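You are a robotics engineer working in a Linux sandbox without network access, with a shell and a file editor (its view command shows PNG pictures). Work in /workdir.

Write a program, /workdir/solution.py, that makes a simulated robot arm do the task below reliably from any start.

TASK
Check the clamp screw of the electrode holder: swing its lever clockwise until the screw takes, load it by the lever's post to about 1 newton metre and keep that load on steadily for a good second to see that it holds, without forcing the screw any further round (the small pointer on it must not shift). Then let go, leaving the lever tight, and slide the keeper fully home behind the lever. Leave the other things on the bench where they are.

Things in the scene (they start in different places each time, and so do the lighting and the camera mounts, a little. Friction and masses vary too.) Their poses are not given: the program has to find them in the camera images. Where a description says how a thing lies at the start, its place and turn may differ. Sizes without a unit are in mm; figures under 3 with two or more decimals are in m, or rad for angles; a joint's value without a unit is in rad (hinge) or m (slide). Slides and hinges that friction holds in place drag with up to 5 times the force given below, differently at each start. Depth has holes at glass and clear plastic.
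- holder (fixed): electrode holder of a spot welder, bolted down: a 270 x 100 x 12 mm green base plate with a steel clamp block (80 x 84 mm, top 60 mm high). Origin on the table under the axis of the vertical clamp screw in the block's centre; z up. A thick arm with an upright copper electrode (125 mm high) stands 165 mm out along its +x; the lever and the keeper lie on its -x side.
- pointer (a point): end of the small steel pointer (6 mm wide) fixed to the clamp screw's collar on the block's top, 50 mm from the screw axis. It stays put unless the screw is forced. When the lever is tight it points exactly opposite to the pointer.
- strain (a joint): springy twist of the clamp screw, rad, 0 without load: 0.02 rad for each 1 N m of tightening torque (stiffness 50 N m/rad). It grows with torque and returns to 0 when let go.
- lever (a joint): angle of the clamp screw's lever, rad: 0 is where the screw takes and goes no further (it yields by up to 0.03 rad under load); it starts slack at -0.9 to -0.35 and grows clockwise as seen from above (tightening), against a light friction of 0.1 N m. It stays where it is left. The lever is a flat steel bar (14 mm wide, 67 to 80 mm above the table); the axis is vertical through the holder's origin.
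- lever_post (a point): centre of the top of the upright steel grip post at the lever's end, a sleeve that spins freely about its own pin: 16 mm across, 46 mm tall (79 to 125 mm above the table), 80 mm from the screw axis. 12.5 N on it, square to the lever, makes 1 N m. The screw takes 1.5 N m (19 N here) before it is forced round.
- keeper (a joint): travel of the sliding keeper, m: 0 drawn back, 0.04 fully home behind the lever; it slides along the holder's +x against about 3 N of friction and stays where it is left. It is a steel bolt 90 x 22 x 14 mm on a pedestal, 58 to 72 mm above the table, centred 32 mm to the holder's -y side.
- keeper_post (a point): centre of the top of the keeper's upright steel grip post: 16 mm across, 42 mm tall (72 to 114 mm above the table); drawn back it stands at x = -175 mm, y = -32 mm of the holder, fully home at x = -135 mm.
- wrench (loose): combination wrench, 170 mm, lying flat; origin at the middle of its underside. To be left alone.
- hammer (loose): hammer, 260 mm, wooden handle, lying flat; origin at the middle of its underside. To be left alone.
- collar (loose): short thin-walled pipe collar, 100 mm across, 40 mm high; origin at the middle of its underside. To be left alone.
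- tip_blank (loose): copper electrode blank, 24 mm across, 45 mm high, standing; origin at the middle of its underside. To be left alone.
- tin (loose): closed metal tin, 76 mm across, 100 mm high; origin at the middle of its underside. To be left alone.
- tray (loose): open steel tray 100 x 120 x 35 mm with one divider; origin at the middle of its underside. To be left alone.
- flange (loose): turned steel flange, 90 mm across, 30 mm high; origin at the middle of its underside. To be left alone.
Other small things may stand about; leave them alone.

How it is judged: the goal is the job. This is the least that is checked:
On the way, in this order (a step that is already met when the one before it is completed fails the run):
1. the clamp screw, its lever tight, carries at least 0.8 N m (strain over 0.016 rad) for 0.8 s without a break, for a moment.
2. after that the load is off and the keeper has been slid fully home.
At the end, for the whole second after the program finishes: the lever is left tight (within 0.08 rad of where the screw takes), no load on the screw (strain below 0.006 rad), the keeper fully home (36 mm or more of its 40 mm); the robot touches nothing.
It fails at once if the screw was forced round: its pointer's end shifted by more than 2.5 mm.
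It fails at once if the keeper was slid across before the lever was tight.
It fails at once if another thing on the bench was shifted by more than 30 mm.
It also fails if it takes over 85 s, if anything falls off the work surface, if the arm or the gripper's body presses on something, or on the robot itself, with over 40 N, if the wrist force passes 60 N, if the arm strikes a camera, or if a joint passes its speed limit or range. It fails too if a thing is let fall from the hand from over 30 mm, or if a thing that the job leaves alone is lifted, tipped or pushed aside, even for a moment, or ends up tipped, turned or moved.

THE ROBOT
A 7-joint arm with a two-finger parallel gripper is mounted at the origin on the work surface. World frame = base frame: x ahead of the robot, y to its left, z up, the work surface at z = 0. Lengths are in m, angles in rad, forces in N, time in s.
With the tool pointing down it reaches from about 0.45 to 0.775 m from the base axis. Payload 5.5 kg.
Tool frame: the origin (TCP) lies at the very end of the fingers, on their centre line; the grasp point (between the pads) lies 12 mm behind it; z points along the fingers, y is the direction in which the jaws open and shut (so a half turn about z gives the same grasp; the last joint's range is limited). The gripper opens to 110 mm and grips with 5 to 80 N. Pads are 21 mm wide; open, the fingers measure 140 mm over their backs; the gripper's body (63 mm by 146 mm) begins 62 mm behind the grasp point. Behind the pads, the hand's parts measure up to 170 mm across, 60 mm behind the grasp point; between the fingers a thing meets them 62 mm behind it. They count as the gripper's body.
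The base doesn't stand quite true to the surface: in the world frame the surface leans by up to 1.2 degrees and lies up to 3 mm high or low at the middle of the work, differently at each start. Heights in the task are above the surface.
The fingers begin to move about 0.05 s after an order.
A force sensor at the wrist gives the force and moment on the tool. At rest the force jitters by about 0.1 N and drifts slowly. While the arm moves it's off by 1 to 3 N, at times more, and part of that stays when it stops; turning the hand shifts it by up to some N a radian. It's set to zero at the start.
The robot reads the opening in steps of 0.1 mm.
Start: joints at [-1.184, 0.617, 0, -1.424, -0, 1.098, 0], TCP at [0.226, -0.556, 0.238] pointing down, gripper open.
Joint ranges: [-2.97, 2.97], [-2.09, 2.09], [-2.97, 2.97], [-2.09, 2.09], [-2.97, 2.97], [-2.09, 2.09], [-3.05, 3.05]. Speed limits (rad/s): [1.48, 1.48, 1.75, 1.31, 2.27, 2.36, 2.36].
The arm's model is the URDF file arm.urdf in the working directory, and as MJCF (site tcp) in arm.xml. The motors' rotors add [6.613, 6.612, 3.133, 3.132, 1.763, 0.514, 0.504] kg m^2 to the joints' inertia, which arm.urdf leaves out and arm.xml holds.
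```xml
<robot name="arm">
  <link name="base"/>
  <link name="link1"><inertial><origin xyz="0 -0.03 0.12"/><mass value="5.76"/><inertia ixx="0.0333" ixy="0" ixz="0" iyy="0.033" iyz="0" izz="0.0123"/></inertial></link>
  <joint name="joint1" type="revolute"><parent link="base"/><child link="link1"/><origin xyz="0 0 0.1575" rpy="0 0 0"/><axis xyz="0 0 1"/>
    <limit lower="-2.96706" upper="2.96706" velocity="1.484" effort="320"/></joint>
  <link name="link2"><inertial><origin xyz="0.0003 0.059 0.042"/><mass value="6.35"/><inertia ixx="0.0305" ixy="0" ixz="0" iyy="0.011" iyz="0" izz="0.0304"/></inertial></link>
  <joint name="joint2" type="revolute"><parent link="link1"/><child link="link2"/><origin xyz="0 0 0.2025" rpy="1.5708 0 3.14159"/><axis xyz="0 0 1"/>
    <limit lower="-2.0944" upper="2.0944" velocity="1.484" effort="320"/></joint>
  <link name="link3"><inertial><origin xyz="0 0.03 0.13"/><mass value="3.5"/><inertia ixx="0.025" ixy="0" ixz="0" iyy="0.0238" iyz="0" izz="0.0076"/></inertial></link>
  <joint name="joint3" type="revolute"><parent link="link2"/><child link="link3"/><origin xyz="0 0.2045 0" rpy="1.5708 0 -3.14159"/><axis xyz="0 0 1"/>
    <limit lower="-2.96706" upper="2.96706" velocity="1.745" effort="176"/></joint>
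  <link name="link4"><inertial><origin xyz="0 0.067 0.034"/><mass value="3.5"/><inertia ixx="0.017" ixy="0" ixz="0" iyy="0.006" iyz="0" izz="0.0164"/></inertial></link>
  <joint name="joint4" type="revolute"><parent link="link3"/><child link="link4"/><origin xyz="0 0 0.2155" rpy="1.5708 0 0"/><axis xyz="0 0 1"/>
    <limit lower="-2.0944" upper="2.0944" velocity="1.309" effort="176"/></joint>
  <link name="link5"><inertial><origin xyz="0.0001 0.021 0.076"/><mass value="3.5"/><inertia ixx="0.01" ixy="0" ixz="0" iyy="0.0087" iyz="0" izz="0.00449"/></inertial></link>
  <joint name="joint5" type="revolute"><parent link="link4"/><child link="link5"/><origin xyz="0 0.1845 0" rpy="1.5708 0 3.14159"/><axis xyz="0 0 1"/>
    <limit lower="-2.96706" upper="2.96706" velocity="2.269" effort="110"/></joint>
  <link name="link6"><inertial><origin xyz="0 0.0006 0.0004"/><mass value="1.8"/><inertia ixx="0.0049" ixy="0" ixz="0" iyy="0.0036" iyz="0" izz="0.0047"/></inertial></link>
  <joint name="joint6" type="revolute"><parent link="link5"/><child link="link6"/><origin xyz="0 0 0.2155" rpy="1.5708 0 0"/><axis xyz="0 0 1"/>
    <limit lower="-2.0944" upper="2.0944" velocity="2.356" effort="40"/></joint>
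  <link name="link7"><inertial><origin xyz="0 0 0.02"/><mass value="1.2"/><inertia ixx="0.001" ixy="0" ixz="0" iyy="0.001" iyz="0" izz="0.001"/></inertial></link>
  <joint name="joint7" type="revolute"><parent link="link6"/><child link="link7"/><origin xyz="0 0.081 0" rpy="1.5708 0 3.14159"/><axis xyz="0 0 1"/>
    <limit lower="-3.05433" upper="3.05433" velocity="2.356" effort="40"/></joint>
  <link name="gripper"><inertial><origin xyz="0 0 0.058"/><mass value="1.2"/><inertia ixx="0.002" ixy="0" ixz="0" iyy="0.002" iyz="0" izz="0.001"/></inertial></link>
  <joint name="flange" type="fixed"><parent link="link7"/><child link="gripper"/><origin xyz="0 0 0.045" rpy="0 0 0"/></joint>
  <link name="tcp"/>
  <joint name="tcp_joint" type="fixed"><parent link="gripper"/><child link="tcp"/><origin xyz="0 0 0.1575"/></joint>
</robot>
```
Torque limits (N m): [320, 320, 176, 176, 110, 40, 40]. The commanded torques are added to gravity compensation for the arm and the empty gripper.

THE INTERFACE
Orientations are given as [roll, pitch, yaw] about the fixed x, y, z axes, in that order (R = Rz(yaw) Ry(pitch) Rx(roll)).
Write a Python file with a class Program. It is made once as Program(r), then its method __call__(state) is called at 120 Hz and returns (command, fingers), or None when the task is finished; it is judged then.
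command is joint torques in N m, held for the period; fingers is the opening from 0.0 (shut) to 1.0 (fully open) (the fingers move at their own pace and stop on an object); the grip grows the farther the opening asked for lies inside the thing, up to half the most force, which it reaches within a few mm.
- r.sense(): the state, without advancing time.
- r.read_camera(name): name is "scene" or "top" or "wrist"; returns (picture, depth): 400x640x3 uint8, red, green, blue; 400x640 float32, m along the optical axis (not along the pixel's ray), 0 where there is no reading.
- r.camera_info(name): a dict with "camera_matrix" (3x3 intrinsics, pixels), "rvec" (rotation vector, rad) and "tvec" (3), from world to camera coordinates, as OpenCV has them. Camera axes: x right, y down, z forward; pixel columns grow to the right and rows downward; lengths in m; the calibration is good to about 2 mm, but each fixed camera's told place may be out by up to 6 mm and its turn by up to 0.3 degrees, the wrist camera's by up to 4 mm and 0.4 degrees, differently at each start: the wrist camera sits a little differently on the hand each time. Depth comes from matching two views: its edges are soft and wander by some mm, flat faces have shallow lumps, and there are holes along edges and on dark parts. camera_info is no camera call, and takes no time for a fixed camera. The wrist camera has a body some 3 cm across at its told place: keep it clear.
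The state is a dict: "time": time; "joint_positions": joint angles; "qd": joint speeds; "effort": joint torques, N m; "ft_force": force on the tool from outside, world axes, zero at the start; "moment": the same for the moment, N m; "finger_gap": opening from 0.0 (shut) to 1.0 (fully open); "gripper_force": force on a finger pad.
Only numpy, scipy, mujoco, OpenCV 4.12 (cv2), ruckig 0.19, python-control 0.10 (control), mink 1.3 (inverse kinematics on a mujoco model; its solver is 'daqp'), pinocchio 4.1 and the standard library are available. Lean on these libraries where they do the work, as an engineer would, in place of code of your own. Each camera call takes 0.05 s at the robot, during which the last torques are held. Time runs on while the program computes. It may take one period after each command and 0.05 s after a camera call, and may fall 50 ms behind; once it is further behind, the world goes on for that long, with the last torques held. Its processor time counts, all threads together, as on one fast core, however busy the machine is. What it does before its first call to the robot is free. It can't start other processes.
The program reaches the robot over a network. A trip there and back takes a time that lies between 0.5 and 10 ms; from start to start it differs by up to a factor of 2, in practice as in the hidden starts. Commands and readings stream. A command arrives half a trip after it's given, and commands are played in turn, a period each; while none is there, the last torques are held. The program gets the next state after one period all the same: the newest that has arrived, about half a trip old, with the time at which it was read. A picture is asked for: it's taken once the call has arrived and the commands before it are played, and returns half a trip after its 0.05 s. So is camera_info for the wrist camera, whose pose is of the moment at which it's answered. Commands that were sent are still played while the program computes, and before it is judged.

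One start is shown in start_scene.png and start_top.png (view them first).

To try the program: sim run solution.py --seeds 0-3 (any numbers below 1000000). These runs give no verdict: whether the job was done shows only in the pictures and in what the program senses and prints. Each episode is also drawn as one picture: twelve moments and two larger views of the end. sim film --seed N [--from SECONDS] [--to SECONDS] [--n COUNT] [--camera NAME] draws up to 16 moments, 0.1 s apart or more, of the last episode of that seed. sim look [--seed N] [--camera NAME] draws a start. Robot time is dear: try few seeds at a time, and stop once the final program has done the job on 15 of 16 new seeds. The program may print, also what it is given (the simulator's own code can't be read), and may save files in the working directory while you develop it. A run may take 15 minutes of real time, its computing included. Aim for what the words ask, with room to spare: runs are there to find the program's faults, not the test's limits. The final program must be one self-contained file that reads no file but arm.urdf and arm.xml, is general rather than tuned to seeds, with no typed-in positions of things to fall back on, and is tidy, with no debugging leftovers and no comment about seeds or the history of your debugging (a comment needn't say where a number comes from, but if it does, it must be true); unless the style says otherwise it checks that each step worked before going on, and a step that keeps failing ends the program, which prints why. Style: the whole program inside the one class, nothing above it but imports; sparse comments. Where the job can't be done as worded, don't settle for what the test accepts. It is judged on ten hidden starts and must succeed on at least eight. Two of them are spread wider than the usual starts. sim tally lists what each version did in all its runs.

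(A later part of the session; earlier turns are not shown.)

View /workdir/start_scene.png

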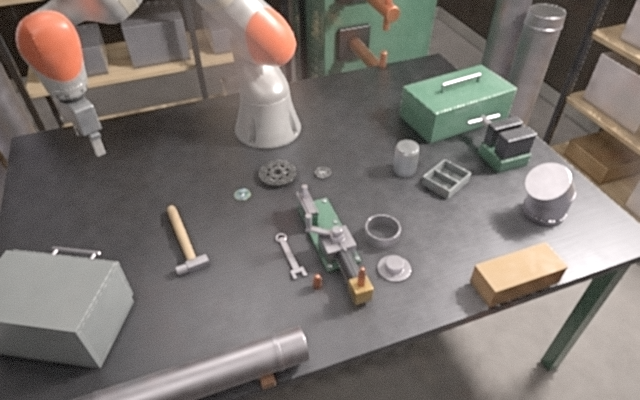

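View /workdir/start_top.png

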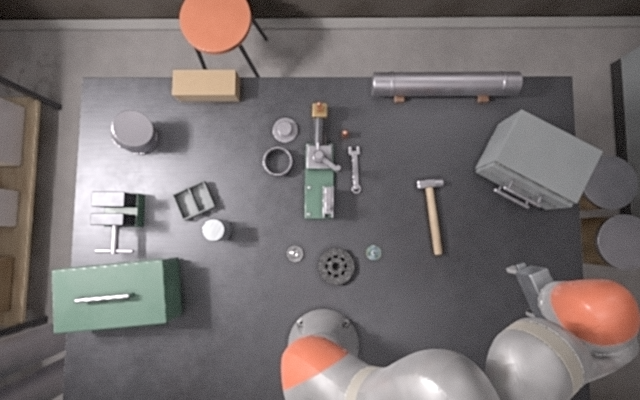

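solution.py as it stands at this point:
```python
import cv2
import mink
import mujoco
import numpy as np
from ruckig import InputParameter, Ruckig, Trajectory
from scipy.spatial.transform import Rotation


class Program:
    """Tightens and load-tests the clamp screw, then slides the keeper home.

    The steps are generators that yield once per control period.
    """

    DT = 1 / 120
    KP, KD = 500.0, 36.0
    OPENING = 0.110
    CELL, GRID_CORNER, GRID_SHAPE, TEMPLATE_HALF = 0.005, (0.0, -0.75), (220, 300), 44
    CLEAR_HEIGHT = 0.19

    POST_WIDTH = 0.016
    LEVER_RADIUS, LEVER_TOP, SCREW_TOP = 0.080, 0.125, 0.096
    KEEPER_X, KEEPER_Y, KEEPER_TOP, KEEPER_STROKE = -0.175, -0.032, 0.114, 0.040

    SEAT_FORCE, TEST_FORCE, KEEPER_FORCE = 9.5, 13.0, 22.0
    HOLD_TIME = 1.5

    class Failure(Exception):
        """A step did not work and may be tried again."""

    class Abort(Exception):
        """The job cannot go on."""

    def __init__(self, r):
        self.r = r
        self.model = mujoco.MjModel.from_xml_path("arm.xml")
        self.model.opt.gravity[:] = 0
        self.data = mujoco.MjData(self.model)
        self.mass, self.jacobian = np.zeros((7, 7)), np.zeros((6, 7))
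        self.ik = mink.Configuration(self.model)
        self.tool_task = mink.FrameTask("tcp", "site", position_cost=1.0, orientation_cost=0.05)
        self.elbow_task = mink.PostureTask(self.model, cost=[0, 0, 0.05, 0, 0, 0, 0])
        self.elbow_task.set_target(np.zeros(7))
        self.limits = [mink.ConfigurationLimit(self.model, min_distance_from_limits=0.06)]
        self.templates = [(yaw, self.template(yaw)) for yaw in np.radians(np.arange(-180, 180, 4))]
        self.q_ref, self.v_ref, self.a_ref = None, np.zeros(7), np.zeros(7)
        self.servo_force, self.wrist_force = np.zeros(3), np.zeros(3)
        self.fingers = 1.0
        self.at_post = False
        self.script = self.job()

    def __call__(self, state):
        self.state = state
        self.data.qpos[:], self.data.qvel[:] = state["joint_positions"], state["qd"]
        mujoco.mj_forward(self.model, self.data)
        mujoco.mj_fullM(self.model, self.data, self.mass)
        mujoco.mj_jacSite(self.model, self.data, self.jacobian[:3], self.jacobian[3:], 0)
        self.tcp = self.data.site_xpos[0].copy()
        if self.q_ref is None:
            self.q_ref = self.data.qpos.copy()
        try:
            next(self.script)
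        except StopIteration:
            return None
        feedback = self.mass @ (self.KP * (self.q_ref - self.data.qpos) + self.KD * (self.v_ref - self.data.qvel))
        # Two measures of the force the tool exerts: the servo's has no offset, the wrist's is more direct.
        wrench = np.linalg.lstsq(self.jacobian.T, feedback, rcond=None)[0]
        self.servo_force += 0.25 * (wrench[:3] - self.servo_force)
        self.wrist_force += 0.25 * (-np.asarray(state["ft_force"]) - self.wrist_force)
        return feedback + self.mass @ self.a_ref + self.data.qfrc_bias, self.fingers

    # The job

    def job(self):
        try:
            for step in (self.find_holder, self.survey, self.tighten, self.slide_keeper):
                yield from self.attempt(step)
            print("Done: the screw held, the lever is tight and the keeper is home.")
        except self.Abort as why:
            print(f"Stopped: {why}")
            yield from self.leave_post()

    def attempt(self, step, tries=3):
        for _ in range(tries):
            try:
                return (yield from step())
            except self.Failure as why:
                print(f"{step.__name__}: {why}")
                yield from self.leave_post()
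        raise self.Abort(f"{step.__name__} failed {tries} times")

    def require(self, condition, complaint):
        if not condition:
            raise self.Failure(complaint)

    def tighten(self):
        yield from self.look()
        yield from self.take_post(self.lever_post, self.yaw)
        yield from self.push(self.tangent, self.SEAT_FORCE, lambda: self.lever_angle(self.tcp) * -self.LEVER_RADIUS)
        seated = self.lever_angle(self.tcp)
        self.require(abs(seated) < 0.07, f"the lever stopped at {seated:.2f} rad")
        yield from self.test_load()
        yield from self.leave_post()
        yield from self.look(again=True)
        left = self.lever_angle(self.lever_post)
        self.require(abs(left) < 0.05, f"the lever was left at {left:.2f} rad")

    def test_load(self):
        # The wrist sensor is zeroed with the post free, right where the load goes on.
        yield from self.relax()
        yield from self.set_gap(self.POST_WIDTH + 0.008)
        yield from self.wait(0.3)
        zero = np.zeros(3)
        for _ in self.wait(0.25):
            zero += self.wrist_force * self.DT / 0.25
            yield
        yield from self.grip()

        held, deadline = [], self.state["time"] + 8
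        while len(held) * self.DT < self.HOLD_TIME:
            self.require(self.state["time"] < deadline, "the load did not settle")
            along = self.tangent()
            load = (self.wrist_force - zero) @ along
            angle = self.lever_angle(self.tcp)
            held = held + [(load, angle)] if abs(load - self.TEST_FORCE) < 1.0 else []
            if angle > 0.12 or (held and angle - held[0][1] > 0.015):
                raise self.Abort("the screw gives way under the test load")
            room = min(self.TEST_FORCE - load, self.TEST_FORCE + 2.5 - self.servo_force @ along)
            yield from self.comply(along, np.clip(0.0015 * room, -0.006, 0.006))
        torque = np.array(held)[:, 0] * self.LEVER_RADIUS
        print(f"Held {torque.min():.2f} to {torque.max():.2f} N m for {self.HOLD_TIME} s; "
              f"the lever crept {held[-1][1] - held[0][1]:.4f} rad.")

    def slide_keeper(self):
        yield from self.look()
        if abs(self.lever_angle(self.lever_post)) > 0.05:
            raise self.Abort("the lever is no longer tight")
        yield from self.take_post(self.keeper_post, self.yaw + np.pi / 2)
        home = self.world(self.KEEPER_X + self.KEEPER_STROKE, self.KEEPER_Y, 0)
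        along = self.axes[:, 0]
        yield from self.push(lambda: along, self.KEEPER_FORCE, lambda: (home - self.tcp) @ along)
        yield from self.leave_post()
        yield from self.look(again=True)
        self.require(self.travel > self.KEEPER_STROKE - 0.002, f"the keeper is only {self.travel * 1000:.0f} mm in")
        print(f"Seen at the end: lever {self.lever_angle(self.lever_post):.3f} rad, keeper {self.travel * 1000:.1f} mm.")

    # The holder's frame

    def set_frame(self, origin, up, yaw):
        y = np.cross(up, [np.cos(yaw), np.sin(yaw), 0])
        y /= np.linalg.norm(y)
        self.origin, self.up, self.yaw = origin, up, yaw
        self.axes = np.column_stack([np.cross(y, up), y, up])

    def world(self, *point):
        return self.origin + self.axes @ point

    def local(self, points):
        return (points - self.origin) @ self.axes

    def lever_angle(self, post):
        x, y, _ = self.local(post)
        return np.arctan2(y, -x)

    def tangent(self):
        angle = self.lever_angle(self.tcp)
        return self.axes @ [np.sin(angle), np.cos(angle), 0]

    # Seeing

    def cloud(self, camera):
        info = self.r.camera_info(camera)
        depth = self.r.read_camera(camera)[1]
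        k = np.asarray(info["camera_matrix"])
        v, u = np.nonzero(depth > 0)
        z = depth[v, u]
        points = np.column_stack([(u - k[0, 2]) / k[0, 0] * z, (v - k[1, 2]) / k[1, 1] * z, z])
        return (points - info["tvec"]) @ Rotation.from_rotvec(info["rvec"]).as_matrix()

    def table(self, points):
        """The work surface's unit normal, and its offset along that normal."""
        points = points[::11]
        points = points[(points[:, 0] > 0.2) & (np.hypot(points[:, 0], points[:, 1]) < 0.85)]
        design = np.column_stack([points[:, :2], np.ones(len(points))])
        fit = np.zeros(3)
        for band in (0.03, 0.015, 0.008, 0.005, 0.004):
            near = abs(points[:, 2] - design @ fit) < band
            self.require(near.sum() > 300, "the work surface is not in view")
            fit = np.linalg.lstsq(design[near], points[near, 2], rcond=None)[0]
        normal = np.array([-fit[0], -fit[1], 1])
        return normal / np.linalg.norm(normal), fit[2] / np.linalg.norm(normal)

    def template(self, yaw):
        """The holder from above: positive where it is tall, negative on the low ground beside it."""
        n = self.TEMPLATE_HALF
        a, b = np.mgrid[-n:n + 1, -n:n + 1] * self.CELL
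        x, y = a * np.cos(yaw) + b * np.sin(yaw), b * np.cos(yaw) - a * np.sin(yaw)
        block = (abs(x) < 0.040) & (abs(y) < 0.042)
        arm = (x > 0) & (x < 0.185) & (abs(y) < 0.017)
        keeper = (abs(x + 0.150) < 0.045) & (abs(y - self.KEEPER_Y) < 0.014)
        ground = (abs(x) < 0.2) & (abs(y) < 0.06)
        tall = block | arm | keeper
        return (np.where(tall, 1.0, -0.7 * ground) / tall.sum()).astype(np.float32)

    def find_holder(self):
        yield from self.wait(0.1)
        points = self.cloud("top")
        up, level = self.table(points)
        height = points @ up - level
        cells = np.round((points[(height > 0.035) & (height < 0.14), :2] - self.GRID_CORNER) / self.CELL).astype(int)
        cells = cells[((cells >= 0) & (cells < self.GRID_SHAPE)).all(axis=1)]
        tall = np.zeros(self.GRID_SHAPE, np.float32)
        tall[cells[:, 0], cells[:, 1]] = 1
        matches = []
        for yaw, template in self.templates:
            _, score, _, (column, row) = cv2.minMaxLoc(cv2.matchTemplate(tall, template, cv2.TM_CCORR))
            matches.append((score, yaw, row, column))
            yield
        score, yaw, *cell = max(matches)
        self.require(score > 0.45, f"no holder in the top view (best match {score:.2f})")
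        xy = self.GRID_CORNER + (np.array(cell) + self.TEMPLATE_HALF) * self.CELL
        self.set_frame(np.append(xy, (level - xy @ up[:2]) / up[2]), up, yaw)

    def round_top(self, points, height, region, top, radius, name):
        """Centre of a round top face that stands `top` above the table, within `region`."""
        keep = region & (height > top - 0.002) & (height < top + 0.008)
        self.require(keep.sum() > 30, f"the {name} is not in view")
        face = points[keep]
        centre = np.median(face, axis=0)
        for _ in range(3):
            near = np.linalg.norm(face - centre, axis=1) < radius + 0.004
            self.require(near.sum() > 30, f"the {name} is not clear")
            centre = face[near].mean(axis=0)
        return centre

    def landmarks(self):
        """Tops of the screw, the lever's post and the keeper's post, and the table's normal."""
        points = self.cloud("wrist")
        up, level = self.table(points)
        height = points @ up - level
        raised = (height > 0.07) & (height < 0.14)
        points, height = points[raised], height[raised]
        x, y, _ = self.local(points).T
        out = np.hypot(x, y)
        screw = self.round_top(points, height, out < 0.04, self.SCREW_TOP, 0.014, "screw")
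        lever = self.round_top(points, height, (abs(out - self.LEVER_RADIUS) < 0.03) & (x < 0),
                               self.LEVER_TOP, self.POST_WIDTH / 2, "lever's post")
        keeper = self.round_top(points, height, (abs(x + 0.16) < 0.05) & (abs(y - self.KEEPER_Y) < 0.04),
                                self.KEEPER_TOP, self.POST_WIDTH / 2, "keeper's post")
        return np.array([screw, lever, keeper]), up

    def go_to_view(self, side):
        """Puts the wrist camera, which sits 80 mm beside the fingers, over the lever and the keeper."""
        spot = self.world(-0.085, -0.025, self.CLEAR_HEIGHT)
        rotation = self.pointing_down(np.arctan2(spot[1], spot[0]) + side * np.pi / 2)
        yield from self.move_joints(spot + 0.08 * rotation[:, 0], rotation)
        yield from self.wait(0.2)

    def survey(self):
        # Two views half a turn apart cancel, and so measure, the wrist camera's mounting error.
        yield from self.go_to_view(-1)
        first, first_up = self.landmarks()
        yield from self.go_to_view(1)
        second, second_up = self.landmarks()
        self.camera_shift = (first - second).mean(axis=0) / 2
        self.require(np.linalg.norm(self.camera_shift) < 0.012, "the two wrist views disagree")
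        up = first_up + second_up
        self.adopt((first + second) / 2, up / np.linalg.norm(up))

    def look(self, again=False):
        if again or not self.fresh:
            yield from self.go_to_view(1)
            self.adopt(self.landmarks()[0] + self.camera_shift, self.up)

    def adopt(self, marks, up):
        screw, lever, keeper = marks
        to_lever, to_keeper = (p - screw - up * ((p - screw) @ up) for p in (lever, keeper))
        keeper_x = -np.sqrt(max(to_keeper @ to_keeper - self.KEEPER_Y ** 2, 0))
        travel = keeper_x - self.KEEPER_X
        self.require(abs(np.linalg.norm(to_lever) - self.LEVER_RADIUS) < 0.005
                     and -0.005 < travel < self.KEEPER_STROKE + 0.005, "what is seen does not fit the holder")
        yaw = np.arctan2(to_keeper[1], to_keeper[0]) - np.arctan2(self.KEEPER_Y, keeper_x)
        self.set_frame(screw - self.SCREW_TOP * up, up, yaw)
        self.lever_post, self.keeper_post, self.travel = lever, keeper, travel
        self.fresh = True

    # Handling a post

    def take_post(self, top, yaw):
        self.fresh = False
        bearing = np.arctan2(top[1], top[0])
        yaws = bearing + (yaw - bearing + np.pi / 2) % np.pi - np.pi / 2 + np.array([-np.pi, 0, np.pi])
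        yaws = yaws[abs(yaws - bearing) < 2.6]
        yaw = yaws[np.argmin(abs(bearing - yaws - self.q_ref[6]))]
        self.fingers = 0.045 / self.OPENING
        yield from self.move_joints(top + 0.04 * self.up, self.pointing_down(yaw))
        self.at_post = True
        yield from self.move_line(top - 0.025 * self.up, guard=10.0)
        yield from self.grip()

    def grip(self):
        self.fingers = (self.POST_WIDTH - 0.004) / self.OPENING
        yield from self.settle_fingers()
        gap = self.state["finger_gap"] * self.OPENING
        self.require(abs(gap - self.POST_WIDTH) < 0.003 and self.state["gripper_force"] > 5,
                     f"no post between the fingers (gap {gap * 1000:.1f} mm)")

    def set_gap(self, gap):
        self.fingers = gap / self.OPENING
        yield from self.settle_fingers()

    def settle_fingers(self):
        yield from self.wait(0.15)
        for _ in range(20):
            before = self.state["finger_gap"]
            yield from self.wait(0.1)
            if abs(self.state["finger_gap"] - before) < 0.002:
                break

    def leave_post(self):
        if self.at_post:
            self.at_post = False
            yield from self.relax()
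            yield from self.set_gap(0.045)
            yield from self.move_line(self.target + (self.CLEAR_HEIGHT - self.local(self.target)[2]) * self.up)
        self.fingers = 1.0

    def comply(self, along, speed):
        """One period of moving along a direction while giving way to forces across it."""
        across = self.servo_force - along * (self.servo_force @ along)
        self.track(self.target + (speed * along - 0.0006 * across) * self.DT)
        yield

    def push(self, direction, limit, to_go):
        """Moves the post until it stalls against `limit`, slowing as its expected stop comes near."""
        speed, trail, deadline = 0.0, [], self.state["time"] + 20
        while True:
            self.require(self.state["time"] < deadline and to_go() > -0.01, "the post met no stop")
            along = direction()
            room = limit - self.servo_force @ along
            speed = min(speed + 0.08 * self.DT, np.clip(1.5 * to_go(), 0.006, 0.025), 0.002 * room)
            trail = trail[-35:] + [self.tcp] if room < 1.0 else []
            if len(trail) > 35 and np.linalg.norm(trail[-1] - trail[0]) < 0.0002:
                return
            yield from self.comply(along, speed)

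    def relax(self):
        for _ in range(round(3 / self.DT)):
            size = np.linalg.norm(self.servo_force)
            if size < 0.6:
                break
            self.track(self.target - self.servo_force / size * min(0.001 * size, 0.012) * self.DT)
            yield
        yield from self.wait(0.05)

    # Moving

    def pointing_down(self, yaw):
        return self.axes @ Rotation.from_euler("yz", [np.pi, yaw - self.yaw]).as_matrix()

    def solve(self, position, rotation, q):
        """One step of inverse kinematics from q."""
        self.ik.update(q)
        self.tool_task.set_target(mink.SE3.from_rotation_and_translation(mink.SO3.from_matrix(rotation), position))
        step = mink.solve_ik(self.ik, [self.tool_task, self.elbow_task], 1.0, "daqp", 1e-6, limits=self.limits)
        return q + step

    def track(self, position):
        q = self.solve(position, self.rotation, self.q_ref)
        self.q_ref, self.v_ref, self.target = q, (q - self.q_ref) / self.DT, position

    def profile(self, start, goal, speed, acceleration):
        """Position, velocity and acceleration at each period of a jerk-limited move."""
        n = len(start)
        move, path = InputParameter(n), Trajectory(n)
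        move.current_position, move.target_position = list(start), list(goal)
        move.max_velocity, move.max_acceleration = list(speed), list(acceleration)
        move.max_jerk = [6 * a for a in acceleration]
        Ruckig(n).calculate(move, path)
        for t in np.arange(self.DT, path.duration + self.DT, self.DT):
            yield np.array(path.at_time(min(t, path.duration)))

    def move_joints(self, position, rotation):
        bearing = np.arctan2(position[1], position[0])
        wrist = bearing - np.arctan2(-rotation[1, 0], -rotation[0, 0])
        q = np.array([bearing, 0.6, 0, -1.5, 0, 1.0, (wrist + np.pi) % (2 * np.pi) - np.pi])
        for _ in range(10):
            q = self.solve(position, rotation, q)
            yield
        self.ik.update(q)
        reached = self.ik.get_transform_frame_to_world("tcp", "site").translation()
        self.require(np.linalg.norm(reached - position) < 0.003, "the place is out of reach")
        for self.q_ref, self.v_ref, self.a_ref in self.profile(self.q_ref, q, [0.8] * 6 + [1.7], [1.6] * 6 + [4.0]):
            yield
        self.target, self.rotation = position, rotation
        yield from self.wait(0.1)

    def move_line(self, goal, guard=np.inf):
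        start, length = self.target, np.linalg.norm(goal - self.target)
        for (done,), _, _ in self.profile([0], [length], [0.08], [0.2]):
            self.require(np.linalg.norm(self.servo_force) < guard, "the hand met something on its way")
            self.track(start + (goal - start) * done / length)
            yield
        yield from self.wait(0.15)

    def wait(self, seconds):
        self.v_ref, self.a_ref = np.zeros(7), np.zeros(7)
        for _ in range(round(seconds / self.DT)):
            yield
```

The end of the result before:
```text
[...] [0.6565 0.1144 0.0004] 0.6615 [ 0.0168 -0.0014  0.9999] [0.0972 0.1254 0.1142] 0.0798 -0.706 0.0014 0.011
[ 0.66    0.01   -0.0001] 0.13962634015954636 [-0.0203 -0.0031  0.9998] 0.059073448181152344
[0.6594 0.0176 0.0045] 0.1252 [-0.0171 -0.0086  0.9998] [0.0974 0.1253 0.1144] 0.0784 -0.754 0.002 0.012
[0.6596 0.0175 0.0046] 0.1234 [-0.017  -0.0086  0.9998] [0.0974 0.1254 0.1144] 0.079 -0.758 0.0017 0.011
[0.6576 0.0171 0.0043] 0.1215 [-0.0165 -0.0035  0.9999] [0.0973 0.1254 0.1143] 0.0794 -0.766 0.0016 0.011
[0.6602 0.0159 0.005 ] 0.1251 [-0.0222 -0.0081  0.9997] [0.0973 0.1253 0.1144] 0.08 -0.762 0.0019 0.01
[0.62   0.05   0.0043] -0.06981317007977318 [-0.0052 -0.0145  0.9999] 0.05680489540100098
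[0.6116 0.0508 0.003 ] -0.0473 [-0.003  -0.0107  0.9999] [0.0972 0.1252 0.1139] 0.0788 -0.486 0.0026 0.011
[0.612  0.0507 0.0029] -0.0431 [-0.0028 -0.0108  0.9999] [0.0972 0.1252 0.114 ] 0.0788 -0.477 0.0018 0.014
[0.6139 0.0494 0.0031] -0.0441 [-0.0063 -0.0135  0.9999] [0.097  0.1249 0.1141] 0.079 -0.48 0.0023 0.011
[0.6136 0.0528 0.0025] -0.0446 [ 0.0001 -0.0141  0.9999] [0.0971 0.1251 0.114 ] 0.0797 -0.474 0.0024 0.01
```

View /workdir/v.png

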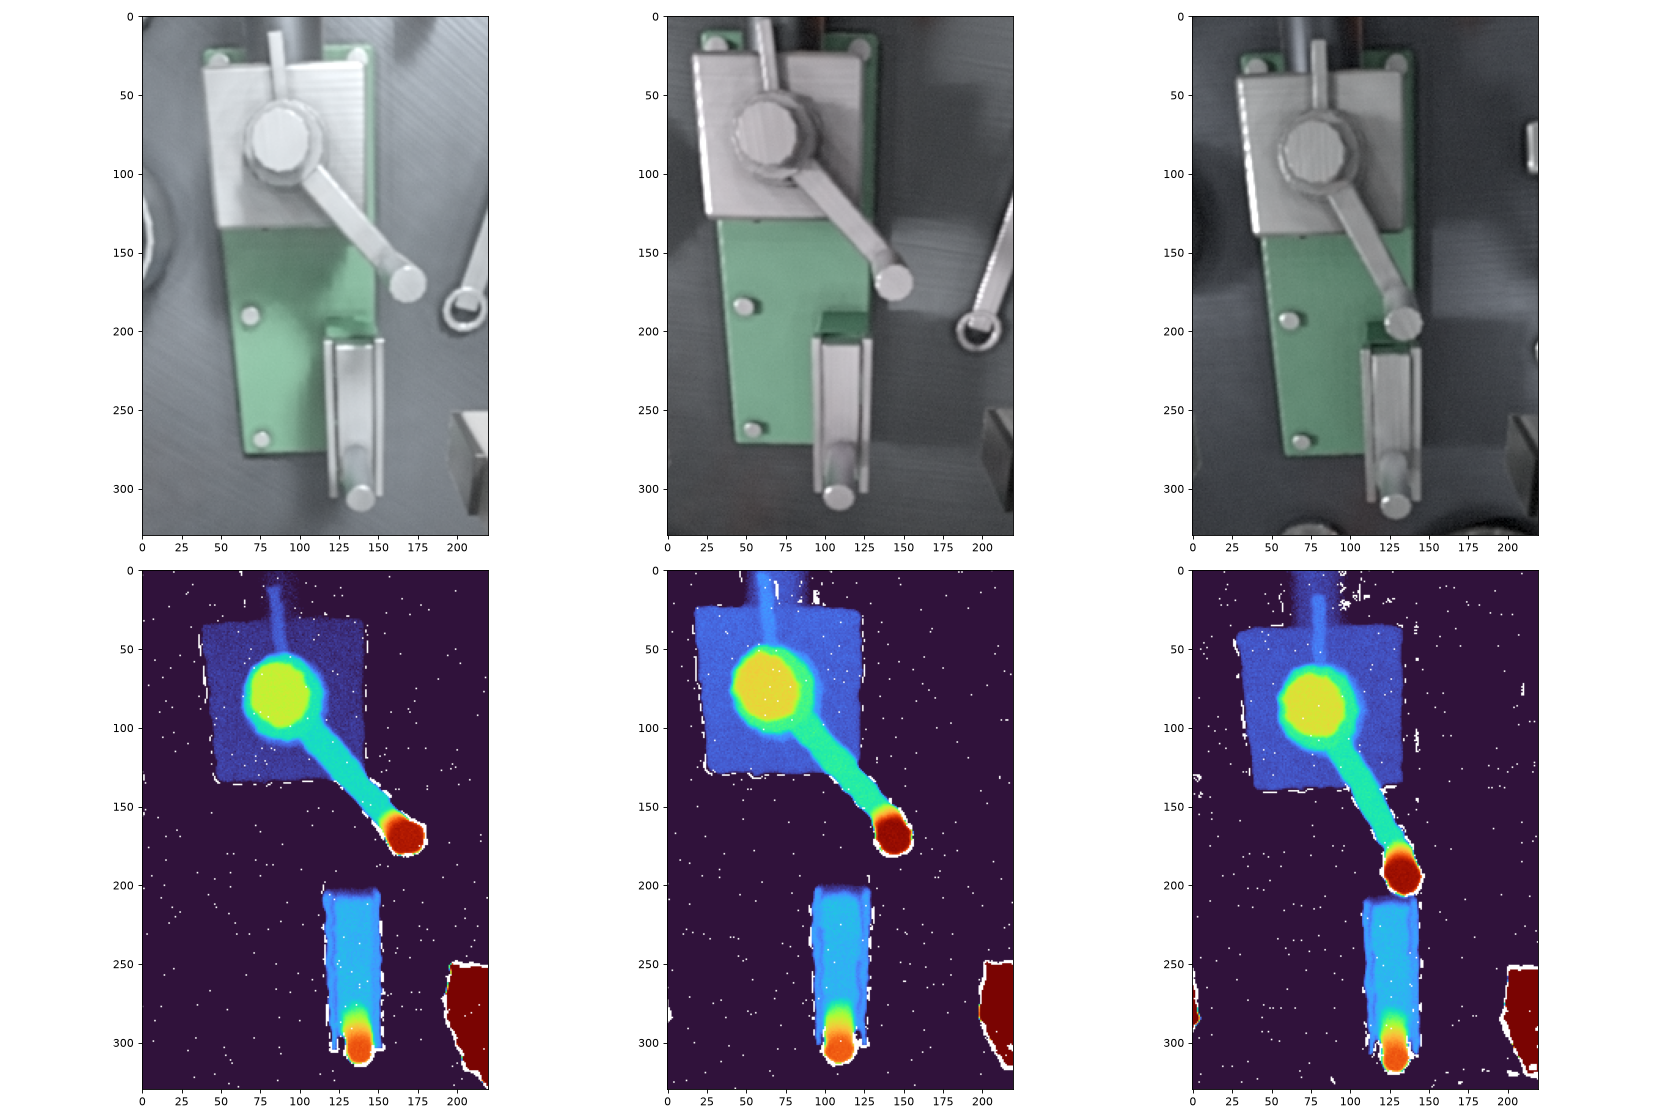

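```bash
cd /workdir; python3 - <<'E'
s=open('solution.py').read()
s=s.replace("0.125, 0.096","0.125, 0.097")
s=s.replace('''        keep = region & (height > top - 0.002) & (height < top + 0.008)
        self.require(keep.sum() > 30, f"the {name} is not in view")
        face = points[keep]
''','''        keep = region & (abs(height - top) < 0.008)
        self.require(keep.sum() > 30, f"the {name} is not in view")
        face = points[keep & (height > np.median(height[keep]) - 0.0025)]
''')
open('solution.py','w').write(s)
E
cat > wrap.txt <<'E'


Base = Program
class Program(Base):
    log = []
    def __call__(s, st):
        out = Base.__call__(s, st)
        if hasattr(s, 'target'):
            s.log.append(np.r_[st['time'], s.local(s.tcp), s.local(s.target), s.servo_force @ s.axes, s.wrist_force @ s.axes, st['finger_gap'] * 110, st['gripper_force'], s.lever_angle(s.tcp), st['joint_positions']])
        if out is None:
            import time
            np.save(f'data/log_{time.time_ns()}.npy', np.array(s.log))
        return out
    def adopt(s, m, up):
        Base.adopt(s, m, up)
        print('look t=%.1f' % s.state['time'], s.origin.round(4), 'yaw %.3f lever %.3f travel %.4f' % (s.yaw, s.lever_angle(m[1]), s.travel), s.camera_shift.round(4))
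E
cat > pl.py <<'E'
import numpy as np,glob,sys
import matplotlib; matplotlib.use('Agg'); import matplotlib.pyplot as plt
n=int(sys.argv[1]);fs=sorted(glob.glob('data/log_*'))[-n:]
fig,ax=plt.subplots(5,n,figsize=(max(9*n,18) if n<3 else 24,15),squeeze=False)
for j,f in enumerate(fs):
    L=np.load(f);L=L[L[:,3]<.15];t=L[:,0]
    ax[0,j].plot(t,L[:,7:10]);ax[0,j].plot(t,L[:,10:13],lw=.6)
    ax[1,j].plot(t,(L[:,4:7]-L[:,1:4])*1e3);ax[2,j].plot(t,L[:,13:15]);ax[3,j].plot(t,L[:,1:4]*1e3)
    k=(abs(L[:,15])<.12)&(L[:,1]>-.1)&(L[:,3]<.105);ax[4,j].plot(L[k,15],L[k,8])
for a in ax.flat:a.grid()
plt.tight_layout();plt.savefig('w.png',dpi=80)
E
cat solution.py wrap.txt > dev.py; sim run dev.py --seeds 1; python3 pl.py 1
```

View /workdir/w.png

```text
seed 1: ran (41.27 s)
  peaks (forces smoothed over 0.04 s; joint_speed as a share of its limit): {'wrist_N': 21.99, 'joint_speed': 0.72}
  printed:
    look t=6.7 [ 0.6542  0.1109 -0.0008] yaw 0.656 lever -0.711 travel 0.0025 [ 0.0035  0.002  -0.0001]
    Held 0.96 to 1.04 N m for 1.5 s; the lever crept 0.0034 rad.
    look t=27.6 [ 0.6541  0.1095 -0.0009] yaw 0.654 lever -0.035 travel 0.0030 [ 0.0035  0.002  -0.0001]
    look t=39.9 [ 0.6545  0.109  -0.0009] yaw 0.650 lever -0.033 travel 0.0432 [ 0.0035  0.002  -0.0001]
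    Seen at the end: lever -0.033 rad, keeper 43.2 mm.
    Done: the screw held, the lever is tight and the keeper is home.
seed 1 drawn, picture: /workdir/pics/film_9_1.png
1 run
```

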